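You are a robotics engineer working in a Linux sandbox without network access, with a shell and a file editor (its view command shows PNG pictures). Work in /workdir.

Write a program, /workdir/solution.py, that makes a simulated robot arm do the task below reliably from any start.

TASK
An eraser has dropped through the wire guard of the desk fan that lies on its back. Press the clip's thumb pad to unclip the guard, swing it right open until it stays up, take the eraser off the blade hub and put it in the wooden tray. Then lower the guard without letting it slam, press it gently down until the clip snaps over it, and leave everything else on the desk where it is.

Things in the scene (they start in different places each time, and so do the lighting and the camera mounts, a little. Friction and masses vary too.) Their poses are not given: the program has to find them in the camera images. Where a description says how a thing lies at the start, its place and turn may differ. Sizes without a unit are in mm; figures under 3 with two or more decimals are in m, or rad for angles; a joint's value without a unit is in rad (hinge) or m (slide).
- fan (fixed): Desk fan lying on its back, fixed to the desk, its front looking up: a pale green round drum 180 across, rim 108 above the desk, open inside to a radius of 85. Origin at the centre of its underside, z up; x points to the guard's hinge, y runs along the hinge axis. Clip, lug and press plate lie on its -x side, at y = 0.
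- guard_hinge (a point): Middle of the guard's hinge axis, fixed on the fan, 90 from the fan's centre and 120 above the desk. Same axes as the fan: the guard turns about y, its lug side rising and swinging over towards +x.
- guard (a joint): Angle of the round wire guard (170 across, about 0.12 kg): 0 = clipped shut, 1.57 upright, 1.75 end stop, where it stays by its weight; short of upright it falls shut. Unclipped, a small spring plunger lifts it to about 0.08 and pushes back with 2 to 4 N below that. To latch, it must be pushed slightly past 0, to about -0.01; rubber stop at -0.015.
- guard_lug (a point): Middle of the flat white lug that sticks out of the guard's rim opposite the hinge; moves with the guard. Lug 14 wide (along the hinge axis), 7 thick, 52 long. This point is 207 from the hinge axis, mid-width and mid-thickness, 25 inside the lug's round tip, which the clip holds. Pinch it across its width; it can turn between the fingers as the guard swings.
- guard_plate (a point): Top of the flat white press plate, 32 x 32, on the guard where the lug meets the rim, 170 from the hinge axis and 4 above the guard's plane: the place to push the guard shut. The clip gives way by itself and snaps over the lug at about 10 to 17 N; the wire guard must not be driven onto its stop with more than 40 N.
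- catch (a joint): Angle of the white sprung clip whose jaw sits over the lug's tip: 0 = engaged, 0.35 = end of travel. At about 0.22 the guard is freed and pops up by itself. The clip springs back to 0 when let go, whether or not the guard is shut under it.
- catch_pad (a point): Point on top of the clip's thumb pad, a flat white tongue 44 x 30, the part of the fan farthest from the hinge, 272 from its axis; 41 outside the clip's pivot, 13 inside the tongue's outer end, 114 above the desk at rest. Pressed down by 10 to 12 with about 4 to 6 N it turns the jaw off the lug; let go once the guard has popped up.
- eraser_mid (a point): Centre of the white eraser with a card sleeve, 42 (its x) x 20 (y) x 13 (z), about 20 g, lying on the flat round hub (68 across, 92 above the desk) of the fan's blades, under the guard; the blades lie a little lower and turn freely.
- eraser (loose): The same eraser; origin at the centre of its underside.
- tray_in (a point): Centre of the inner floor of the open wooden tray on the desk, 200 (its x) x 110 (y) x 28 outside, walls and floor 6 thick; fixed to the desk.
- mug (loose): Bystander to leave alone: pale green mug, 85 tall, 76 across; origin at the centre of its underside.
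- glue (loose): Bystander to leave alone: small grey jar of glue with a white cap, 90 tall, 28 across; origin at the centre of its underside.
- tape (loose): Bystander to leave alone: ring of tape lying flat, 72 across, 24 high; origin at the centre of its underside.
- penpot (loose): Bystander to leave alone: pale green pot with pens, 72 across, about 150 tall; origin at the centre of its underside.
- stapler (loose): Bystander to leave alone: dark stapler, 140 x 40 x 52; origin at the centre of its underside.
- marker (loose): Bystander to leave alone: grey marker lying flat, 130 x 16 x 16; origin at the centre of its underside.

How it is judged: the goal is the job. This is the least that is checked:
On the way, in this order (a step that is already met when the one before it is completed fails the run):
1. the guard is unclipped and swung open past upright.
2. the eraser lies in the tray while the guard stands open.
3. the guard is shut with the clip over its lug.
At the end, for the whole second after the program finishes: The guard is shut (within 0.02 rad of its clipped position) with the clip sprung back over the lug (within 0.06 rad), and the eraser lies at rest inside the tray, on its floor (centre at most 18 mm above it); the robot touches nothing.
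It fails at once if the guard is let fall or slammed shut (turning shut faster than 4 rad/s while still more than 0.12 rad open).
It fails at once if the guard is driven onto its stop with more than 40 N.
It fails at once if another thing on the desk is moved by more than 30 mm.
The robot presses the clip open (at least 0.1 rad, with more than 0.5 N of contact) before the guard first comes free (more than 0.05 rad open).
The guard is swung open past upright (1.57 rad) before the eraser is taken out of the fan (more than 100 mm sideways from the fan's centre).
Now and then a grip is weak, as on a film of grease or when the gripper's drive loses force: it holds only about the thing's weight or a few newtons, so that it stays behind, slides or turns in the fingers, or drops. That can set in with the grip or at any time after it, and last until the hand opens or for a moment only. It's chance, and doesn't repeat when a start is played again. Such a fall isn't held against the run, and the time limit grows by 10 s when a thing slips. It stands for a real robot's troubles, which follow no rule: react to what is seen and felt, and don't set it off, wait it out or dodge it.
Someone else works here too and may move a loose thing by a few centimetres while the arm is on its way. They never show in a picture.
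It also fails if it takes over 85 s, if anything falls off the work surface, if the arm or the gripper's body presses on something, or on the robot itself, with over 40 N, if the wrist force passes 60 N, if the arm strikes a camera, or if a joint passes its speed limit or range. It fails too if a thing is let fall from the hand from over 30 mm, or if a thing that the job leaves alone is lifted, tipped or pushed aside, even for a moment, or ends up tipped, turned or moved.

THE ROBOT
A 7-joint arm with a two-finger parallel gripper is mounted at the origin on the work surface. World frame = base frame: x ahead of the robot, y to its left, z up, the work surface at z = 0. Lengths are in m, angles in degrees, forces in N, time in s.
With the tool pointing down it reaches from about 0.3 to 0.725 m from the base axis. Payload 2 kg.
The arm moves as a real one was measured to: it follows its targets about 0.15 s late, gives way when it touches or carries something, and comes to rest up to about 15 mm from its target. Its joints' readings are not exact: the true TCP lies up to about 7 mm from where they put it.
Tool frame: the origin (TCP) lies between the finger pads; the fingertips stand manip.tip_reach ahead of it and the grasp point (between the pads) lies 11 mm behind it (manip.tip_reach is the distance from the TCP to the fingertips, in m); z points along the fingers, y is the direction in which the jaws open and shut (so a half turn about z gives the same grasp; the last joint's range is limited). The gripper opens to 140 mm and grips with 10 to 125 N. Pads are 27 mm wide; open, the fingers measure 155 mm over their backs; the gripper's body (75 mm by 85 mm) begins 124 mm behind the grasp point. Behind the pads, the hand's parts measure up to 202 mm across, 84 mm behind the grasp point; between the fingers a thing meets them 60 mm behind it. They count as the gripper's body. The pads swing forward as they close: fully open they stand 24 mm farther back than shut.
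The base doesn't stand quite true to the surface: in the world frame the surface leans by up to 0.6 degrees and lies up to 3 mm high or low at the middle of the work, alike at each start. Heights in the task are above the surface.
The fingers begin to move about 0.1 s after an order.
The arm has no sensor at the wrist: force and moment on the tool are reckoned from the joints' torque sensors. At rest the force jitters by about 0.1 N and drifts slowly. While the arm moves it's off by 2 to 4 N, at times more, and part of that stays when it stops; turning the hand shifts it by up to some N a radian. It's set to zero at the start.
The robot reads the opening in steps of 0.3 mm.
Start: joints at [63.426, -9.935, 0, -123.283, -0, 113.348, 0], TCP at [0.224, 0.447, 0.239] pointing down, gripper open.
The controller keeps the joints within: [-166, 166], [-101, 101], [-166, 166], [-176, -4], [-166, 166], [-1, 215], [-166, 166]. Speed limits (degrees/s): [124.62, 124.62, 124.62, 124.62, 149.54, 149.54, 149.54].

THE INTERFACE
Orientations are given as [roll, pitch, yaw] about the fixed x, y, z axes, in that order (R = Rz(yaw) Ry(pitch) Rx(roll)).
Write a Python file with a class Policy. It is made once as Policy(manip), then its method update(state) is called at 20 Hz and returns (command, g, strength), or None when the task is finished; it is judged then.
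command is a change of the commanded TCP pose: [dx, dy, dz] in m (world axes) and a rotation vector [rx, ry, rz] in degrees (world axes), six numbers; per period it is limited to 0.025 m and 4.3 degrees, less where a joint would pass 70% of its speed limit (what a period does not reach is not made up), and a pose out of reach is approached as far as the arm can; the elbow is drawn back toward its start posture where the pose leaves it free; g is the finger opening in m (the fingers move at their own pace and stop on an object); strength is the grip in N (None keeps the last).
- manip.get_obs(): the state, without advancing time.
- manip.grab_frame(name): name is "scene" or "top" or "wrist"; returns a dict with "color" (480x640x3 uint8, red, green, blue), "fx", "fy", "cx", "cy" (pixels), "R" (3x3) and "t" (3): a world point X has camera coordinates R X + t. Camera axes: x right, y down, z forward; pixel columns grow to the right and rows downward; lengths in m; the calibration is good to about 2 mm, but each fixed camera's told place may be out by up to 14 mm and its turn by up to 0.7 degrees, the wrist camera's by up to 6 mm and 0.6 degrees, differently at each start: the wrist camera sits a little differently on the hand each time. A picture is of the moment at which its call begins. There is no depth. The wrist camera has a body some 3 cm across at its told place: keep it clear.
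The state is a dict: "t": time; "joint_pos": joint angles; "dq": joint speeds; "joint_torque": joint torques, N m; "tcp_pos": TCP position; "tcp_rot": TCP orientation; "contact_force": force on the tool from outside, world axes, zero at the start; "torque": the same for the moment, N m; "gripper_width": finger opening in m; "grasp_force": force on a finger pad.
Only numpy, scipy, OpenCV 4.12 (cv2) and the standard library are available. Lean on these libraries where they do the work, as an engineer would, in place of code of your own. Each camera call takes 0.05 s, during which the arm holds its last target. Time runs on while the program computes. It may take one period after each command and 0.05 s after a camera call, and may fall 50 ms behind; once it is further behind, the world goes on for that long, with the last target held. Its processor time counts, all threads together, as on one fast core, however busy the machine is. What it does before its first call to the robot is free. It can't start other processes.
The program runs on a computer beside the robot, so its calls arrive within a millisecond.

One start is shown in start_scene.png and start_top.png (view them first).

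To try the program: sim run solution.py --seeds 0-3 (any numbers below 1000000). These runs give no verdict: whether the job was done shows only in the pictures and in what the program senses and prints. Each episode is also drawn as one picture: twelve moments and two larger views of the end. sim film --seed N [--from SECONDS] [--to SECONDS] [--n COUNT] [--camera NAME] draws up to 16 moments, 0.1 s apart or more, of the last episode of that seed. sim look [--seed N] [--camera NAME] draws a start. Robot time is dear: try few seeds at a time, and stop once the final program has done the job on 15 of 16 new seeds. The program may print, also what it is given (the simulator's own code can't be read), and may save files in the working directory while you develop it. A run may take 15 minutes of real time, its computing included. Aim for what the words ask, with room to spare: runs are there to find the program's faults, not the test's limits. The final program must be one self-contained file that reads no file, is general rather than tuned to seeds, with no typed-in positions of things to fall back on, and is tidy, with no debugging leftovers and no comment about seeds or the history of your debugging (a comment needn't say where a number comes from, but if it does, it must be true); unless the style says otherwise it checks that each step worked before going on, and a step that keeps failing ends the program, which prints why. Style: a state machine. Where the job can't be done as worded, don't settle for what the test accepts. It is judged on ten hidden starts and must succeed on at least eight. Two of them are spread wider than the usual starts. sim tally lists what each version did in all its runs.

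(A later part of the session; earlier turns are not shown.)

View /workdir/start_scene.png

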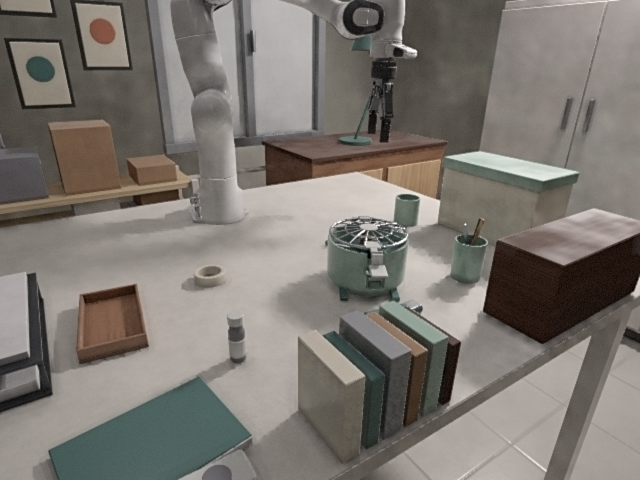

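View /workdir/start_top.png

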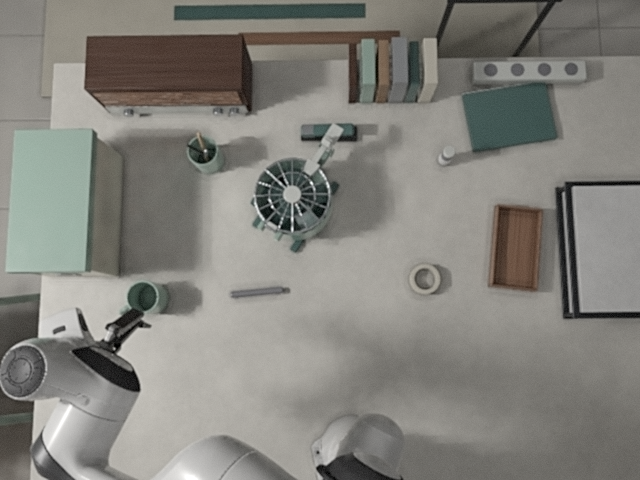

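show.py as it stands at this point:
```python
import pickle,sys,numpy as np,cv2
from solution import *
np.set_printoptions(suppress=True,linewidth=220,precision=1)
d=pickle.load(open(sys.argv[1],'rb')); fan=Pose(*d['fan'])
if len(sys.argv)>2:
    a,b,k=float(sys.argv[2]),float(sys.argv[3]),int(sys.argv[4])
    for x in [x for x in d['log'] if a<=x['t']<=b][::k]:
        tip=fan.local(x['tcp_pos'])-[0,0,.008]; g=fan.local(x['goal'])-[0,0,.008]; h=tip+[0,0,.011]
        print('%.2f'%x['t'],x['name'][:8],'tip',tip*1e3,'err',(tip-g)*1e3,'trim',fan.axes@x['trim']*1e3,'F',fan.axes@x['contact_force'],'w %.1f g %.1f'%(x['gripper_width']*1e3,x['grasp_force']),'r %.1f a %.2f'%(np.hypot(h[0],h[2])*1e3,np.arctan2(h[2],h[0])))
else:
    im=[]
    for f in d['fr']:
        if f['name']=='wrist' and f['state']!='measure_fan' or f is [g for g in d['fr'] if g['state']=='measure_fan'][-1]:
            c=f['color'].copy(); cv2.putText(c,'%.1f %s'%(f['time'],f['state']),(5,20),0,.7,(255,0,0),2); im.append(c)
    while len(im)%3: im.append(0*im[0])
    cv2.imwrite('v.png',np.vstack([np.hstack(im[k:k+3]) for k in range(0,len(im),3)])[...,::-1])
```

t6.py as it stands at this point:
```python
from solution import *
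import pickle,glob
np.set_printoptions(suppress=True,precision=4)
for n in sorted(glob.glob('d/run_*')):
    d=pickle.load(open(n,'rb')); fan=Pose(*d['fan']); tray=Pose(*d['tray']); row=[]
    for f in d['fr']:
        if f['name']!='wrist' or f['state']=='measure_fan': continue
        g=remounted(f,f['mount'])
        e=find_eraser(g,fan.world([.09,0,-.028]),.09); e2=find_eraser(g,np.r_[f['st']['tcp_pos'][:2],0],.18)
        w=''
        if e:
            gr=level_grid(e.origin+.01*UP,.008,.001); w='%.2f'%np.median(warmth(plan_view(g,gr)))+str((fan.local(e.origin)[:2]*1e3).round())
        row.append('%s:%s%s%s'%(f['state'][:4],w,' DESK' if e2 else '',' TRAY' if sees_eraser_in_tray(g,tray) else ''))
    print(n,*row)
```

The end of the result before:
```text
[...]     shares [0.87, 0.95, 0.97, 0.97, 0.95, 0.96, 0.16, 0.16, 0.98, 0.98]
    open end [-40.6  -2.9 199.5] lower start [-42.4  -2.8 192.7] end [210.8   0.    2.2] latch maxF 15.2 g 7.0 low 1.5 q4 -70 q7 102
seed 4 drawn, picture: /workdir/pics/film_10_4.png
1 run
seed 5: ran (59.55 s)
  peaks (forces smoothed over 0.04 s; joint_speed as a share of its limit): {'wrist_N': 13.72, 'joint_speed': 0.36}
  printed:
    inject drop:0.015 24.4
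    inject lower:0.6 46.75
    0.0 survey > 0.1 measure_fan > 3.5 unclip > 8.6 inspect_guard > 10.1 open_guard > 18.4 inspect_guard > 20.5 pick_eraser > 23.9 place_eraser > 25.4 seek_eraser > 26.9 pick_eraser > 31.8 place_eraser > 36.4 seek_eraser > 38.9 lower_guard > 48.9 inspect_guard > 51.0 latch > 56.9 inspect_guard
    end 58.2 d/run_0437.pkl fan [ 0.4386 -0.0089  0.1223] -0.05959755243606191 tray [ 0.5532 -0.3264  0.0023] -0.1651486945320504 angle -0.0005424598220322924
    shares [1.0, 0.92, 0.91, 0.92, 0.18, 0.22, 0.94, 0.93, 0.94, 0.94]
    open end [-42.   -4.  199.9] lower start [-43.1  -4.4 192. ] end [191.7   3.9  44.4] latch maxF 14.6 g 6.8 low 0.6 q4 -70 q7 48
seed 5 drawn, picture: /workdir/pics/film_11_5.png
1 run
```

```bash
cd /workdir; python3 show.py d/run_0437.pkl; cp v.png v2.png; python3 show.py d/run_0503.pkl; python3 show.py d/run_0437.pkl 24 32 4;  python3 show.py d/run_0503.pkl 38.5 41.4 3; python3 t6.py | grep -E "0437|0503"
```

View /workdir/v.png

View /workdir/v2.png

```text
24.00 place_er tip [ 96.8   0.1 -25.8] err [-0.4 -0.  -6.4] trim [0.2 0.  1.1] F [ 3.  -1.3 -0.1] w 18.7 g 22.8 r 98.0 a -0.15
24.20 place_er tip [ 98.1   0.1 -22.8] err [  0.9   0.2 -36.4] trim [0.3 0.  1.8] F [ 2.6 -1.6 -1.2] w 18.7 g 22.8 r 98.8 a -0.12
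24.40 place_er tip [106.2   0.3   7.1] err [  7.5  13.7 -42.1] trim [0.3 0.  1.8] F [ 2.6  0.2 -2.1] w 18.7 g 22.8 r 107.8 a 0.17
24.60 place_er tip [107.  -11.5  52.4] err [ 3.2 45.  -2.6] trim [0.3 0.  1.8] F [2.5 1.3 1.5] w 29.9 g 0.0 r 124.4 a 0.53
24.80 place_er tip [105.9 -59.5  59. ] err [-3.6 45.8  4. ] trim [0.3 0.  1.8] F [ 3.7 -0.3 -0.4] w 20.0 g 0.0 r 127.0 a 0.58
25.00 place_er tip [ 108.8 -108.    55.6] err [ 1.4 -8.9 -0.4] trim [0. 0. 0.] F [ 2.9 -5.4  0.1] w 0.0 g 0.0 r 127.5 a 0.55
25.20 place_er tip [ 110.8 -102.6   53.6] err [ 3.5 -3.5 -2.4] trim [0. 0. 0.] F [ 3.8 -0.3 -0. ] w 22.3 g 0.0 r 128.3 a 0.53
25.40 seek_era tip [ 111.1 -100.4   53.6] err [ 3.7 -1.3 -2.4] trim [-1.1  0.4  0.7] F [ 3.3 -1.3 -0.2] w 42.0 g 0.0 r 128.5 a 0.53
25.60 seek_era tip [ 110.7 -100.3   53.5] err [ 3.3 -1.2 -2.5] trim [-3.3  1.1  2.2] F [ 3.3 -1.6 -0.1] w 42.0 g 0.0 r 128.1 a 0.53
25.80 seek_era tip [ 109.9 -100.2   53.4] err [ 2.4 -1.1 -2.6] trim [-5.   1.8  3.8] F [ 3.3 -1.4 -0.2] w 42.0 g 0.0 r 127.4 a 0.53
26.00 seek_era tip [109.  -99.4  55.1] err [-9.  -5.  -0.3] trim [-6.1  2.2  4.8] F [ 3.3 -1.3 -0.3] w 42.0 g 0.0 r 127.5 a 0.55
26.20 seek_era tip [114.1 -94.7  58.9] err [-33.8 -13.4   3.9] trim [-6.2  2.3  4.8] F [ 2. -2.  0.] w 42.0 g 0.0 r 133.8 a 0.55
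26.40 seek_era tip [139.5 -80.8  63. ] err [-25.3  -7.    8. ] trim [-6.2  2.3  4.8] F [ 4.1 -0.2  1.4] w 42.0 g 0.0 r 157.9 a 0.49
26.60 seek_era tip [161.2 -73.6  57.4] err [-4.5 -0.2  2.4] trim [-3.1  1.9  2. ] F [ 4.7 -0.1  0.5] w 42.0 g 0.0 r 175.1 a 0.40
26.80 seek_era tip [166.2 -74.1  53.8] err [ 0.5 -0.7 -1.2] trim [-2.7  2.2  2.3] F [ 3.7 -0.2  0.2] w 42.0 g 0.0 r 178.3 a 0.37
27.05 pick_era tip [166.4 -74.1  55.4] err [ 5.1 -5.8  0.4] trim [-3.2  2.6  2.3] F [ 3.8 -0.2  0.3] w 42.0 g 0.0 r 179.2 a 0.38
27.25 pick_era tip [164.7 -69.9  54.8] err [ 23.2 -24.6  -0.2] trim [-3.3  2.7  2.3] F [ 3.7 -2.4  0.5] w 42.0 g 0.0 r 177.4 a 0.38
27.45 pick_era tip [151.9 -43.6  52.3] err [ 31.7 -23.2   1.5] trim [-3.3  2.7  2.3] F [ 4.9 -1.2 -0.2] w 42.0 g 0.0 r 164.5 a 0.39
27.65 pick_era tip [123.2 -15.   51. ] err [ 9.9 -2.5 23.8] trim [-3.3  2.7  2.3] F [ 3.5 -0.   1.9] w 42.0 g 0.0 r 138.0 a 0.47
27.85 pick_era tip [105.9  -9.1  31.3] err [-7.4  3.3 16.1] trim [-1.4  1.6  1. ] F [ 3.1 -1.6 -0.6] w 42.0 g 0.0 r 114.0 a 0.38
28.05 pick_era tip [105.8  -9.5  14.7] err [-7.5  2.9 -0.3] trim [ 2.3 -0.4  0.3] F [ 3.3 -0.5 -0.1] w 42.0 g 0.0 r 108.9 a 0.24
28.25 pick_era tip [109.  -11.8  14.4] err [-4.3  0.6 -0.6] trim [ 5.4 -1.3  0.8] F [ 3.4 -0.7 -0.5] w 42.0 g 0.0 r 111.9 a 0.23
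28.45 pick_era tip [111.3 -12.7  16.2] err [-1.9 -0.3  1.2] trim [ 7.1 -1.2  0.5] F [ 3.1 -0.7 -0. ] w 42.0 g 0.0 r 114.6 a 0.24
28.65 pick_era tip [113.  -12.6  15.9] err [-0.3 -0.2  0.9] trim [ 7.6 -1.1 -0.3] F [ 2.8 -0.5  0.3] w 42.0 g 0.0 r 116.1 a 0.23
28.90 pick_era tip [113.5 -12.6  14.5] err [ 0.2 -0.2  0.5] trim [ 7.6 -1.  -0.3] F [ 2.8 -0.7  0.2] w 42.0 g 0.0 r 116.3 a 0.22
29.10 pick_era tip [113.5 -12.6  14.1] err [ 0.5 -0.3  8.8] trim [ 7.4 -0.8 -0.1] F [ 2.7 -0.7  0.6] w 42.0 g 0.0 r 116.2 a 0.22
29.30 pick_era tip [114.4 -12.6   7.4] err [ 1.7 -0.3 11.7] trim [ 6.9 -0.7 -1.1] F [ 3.3 -0.3  1.1] w 42.0 g 0.0 r 115.8 a 0.16
29.50 pick_era tip [115.  -12.5  -4.7] err [ 2.4 -0.3  2.3] trim [ 5.6 -0.6 -1.6] F [ 3.  -0.9  0.3] w 42.0 g 0.0 r 115.2 a 0.05
29.70 pick_era tip [114.6 -12.5  -9.4] err [ 2.  -0.3 -2.4] trim [ 4.4 -0.4 -0.4] F [ 2.5 -1.   0.6] w 42.0 g 0.0 r 114.6 a 0.01
29.90 pick_era tip [114.7 -12.5  -9.3] err [ 2.1 -0.3 -2.3] trim [ 3.1 -0.2  1. ] F [ 2.5 -1.2  0.6] w 42.0 g 0.0 r 114.7 a 0.01
30.10 pick_era tip [114.8 -12.5  -9. ] err [ 2.2 -0.3 -2. ] trim [ 1.8 -0.1  2.3] F [ 2.4 -1.   0.5] w 42.0 g 0.0 r 114.9 a 0.02
30.30 pick_era tip [115.5 -12.5  -7.3] err [ 2.9 -0.3 -0.3] trim [0.3 0.1 2.9] F [ 2.6 -0.8  0.3] w 42.0 g 0.0 r 115.5 a 0.03
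30.50 pick_era tip [114.5 -12.5  -6.6] err [ 1.9 -0.3  0.4] trim [-1.2  0.3  2.7] F [ 3.2 -0.7  0.3] w 42.0 g 0.0 r 114.6 a 0.04
30.70 pick_era tip [112.4 -12.6  -6.9] err [-0.2 -0.3  1.6] trim [-1.6  0.4  2.6] F [ 3.1 -0.5  0.2] w 42.0 g 0.0 r 112.5 a 0.04
30.90 pick_era tip [110.8 -12.4  -7.7] err [-1.8 -0.2  6.8] trim [-1.   0.6  2.6] F [ 3.6 -0.6  0.2] w 42.0 g 0.0 r 110.8 a 0.03
31.10 pick_era tip [108.4 -12.2 -11.8] err [-4.2  0.   8.7] trim [1.1 0.6 2.6] F [ 3.4 -0.2 -0.2] w 42.0 g 0.0 r 108.4 a -0.01
31.30 pick_era tip [108.7 -12.1 -16. ] err [-3.9  0.1 10.5] trim [3.7 0.6 2.6] F [ 2.9 -0.5  0.6] w 42.0 g 0.0 r 108.8 a -0.05
31.50 pick_era tip [110.9 -12.1 -22.6] err [0. 0. 0.] trim [0. 0. 0.] F [ 3.2 -0.5  0. ] w 42.0 g 0.0 r 111.5 a -0.10
31.70 pick_era tip [111.2 -12.3 -26.5] err [ 0.3 -0.2 -4. ] trim [0. 0. 0.] F [ 3.3 -0.8  0.2] w 19.7 g 2.5 r 112.2 a -0.14
31.90 place_er tip [111.7 -12.4 -25.1] err [ 0.9 -0.3 -6.5] trim [-0.4  0.1  1.2] F [ 3.  -1.2 -0.2] w 18.7 g 23.2 r 112.6 a -0.13
38.50 pick_era tip [ 167.8 -155.2  -77.6] err [ 1.   1.8 10.4] trim [ 5.6  3.3 -0.6] F [ 2.6  9.  -0.2] w 42.0 g 0.0 r 180.5 a -0.38
38.65 pick_era tip [ 167.5 -156.8  -84.1] err [ 1.7  2.1 10.5] trim [ 5.6  3.5 -1.5] F [3.  9.  0.1] w 42.0 g 0.0 r 182.8 a -0.41
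38.80 pick_era tip [ 167.4 -158.7  -93. ] err [2.3 1.5 5.8] trim [ 5.1  3.7 -1.6] F [ 1.8  9.1 -1.2] w 42.0 g 0.0 r 186.4 a -0.46
38.95 pick_era tip [ 166.7 -160.4 -100. ] err [ 1.6 -0.1 -1. ] trim [ 4.5  3.9 -0.9] F [ 1.6  9.  -2.2] w 42.0 g 0.0 r 189.0 a -0.49
39.10 pick_era tip [ 166.6 -160.  -101.2] err [ 1.5  0.2 -2.2] trim [3.8 4.  0.1] F [ 2.1  9.3 -1.1] w 42.0 g 0.0 r 189.5 a -0.50
39.25 pick_era tip [ 166.4 -159.3 -101.2] err [ 1.2  1.  -2.2] trim [3.2 3.6 1.1] F [ 1.8  9.2 -1.1] w 42.0 g 0.0 r 189.3 a -0.50
39.40 pick_era tip [ 166.3 -159.1 -101.2] err [ 1.2  1.2 -2.2] trim [2.7 3.1 2.1] F [ 1.7  9.2 -1.1] w 42.0 g 0.0 r 189.2 a -0.50
39.55 pick_era tip [ 166.4 -159.3 -101.2] err [ 1.3  0.9 -2.2] trim [2.1 2.7 3.1] F [ 1.7  9.2 -1.2] w 42.0 g 0.0 r 189.3 a -0.50
39.70 pick_era tip [ 166.9 -159.2 -100.4] err [ 1.7  1.  -1.4] trim [1.4 2.2 3.9] F [ 1.8  9.3 -1. ] w 42.0 g 0.0 r 189.3 a -0.49
39.85 pick_era tip [ 167.4 -158.8  -99.3] err [ 2.2  1.4 -0.3] trim [0.5 1.6 4.2] F [ 1.8  9.3 -1.2] w 42.0 g 0.0 r 189.2 a -0.49
40.00 pick_era tip [ 167.  -159.   -98.8] err [1.9 1.3 0.2] trim [-0.4  1.   4.1] F [ 1.5  9.3 -1.1] w 42.0 g 0.0 r 188.7 a -0.48
40.15 pick_era tip [ 165.6 -159.7  -98.9] err [0.5 0.6 3.1] trim [-0.9  0.7  4.1] F [ 1.7  9.4 -1.1] w 42.0 g 0.0 r 187.5 a -0.49
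40.30 pick_era tip [ 163.9 -160.6  -99.8] err [-1.2 -0.4  6.7] trim [-0.6  0.7  4.1] F [ 2.4  9.3 -0.7] w 42.0 g 0.0 r 186.4 a -0.50
40.45 pick_era tip [ 161.7 -161.8 -102.2] err [-3.4 -1.5  8.8] trim [0.6 1.2 4.1] F [ 2.2  8.8 -0.7] w 42.0 g 0.0 r 185.7 a -0.51
40.60 pick_era tip [ 160.9 -162.2 -104.4] err [-4.2 -2.  11.1] trim [2.5 2.1 4.1] F [ 2.3  8.7 -0.1] w 42.0 g 0.0 r 186.1 a -0.53
40.75 pick_era tip [ 161.7 -161.9 -108. ] err [-3.4 -1.6 12. ] trim [4.1 2.8 4.1] F [ 2.6  9.  -0. ] w 42.0 g 0.0 r 188.6 a -0.54
40.90 pick_era tip [ 162.5 -161.6 -113.4] err [-2.7 -1.4 11.1] trim [5.4 3.5 4.1] F [ 2.9  8.9 -0.1] w 42.0 g 0.0 r 192.1 a -0.56
41.05 pick_era tip [ 163.1 -161.4 -118.3] err [ 0.4  0.1 -3.2] trim [0. 0. 0.] F [ 2.7  9.2 -0.5] w 42.0 g 0.0 r 195.2 a -0.58
41.20 pick_era tip [ 164.4 -161.5 -117.7] err [ 1.7  0.  -2.6] trim [0. 0. 0.] F [2.6 8.8 0.1] w 18.7 g 21.6 r 196.0 a -0.58
41.35 place_er tip [ 163.6 -162.  -118.1] err [ 0.9 -0.4 -7. ] trim [-0.5  0.2  1.3] F [2.8 8.6 0.9] w 18.7 g 21.8 r 195.6 a -0.58
d/run_0437.pkl insp: insp:0.14[96.  0.] pick:0.14[97.  0.] seek:0.14[113. -12.] pick:0.14[113. -12.] seek: TRAY insp: insp:
d/run_0503.pkl insp: insp: insp:0.12[89.  1.] pick:0.13[88.  2.] seek: DESK pick: DESK seek: TRAY insp: TRAY
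```

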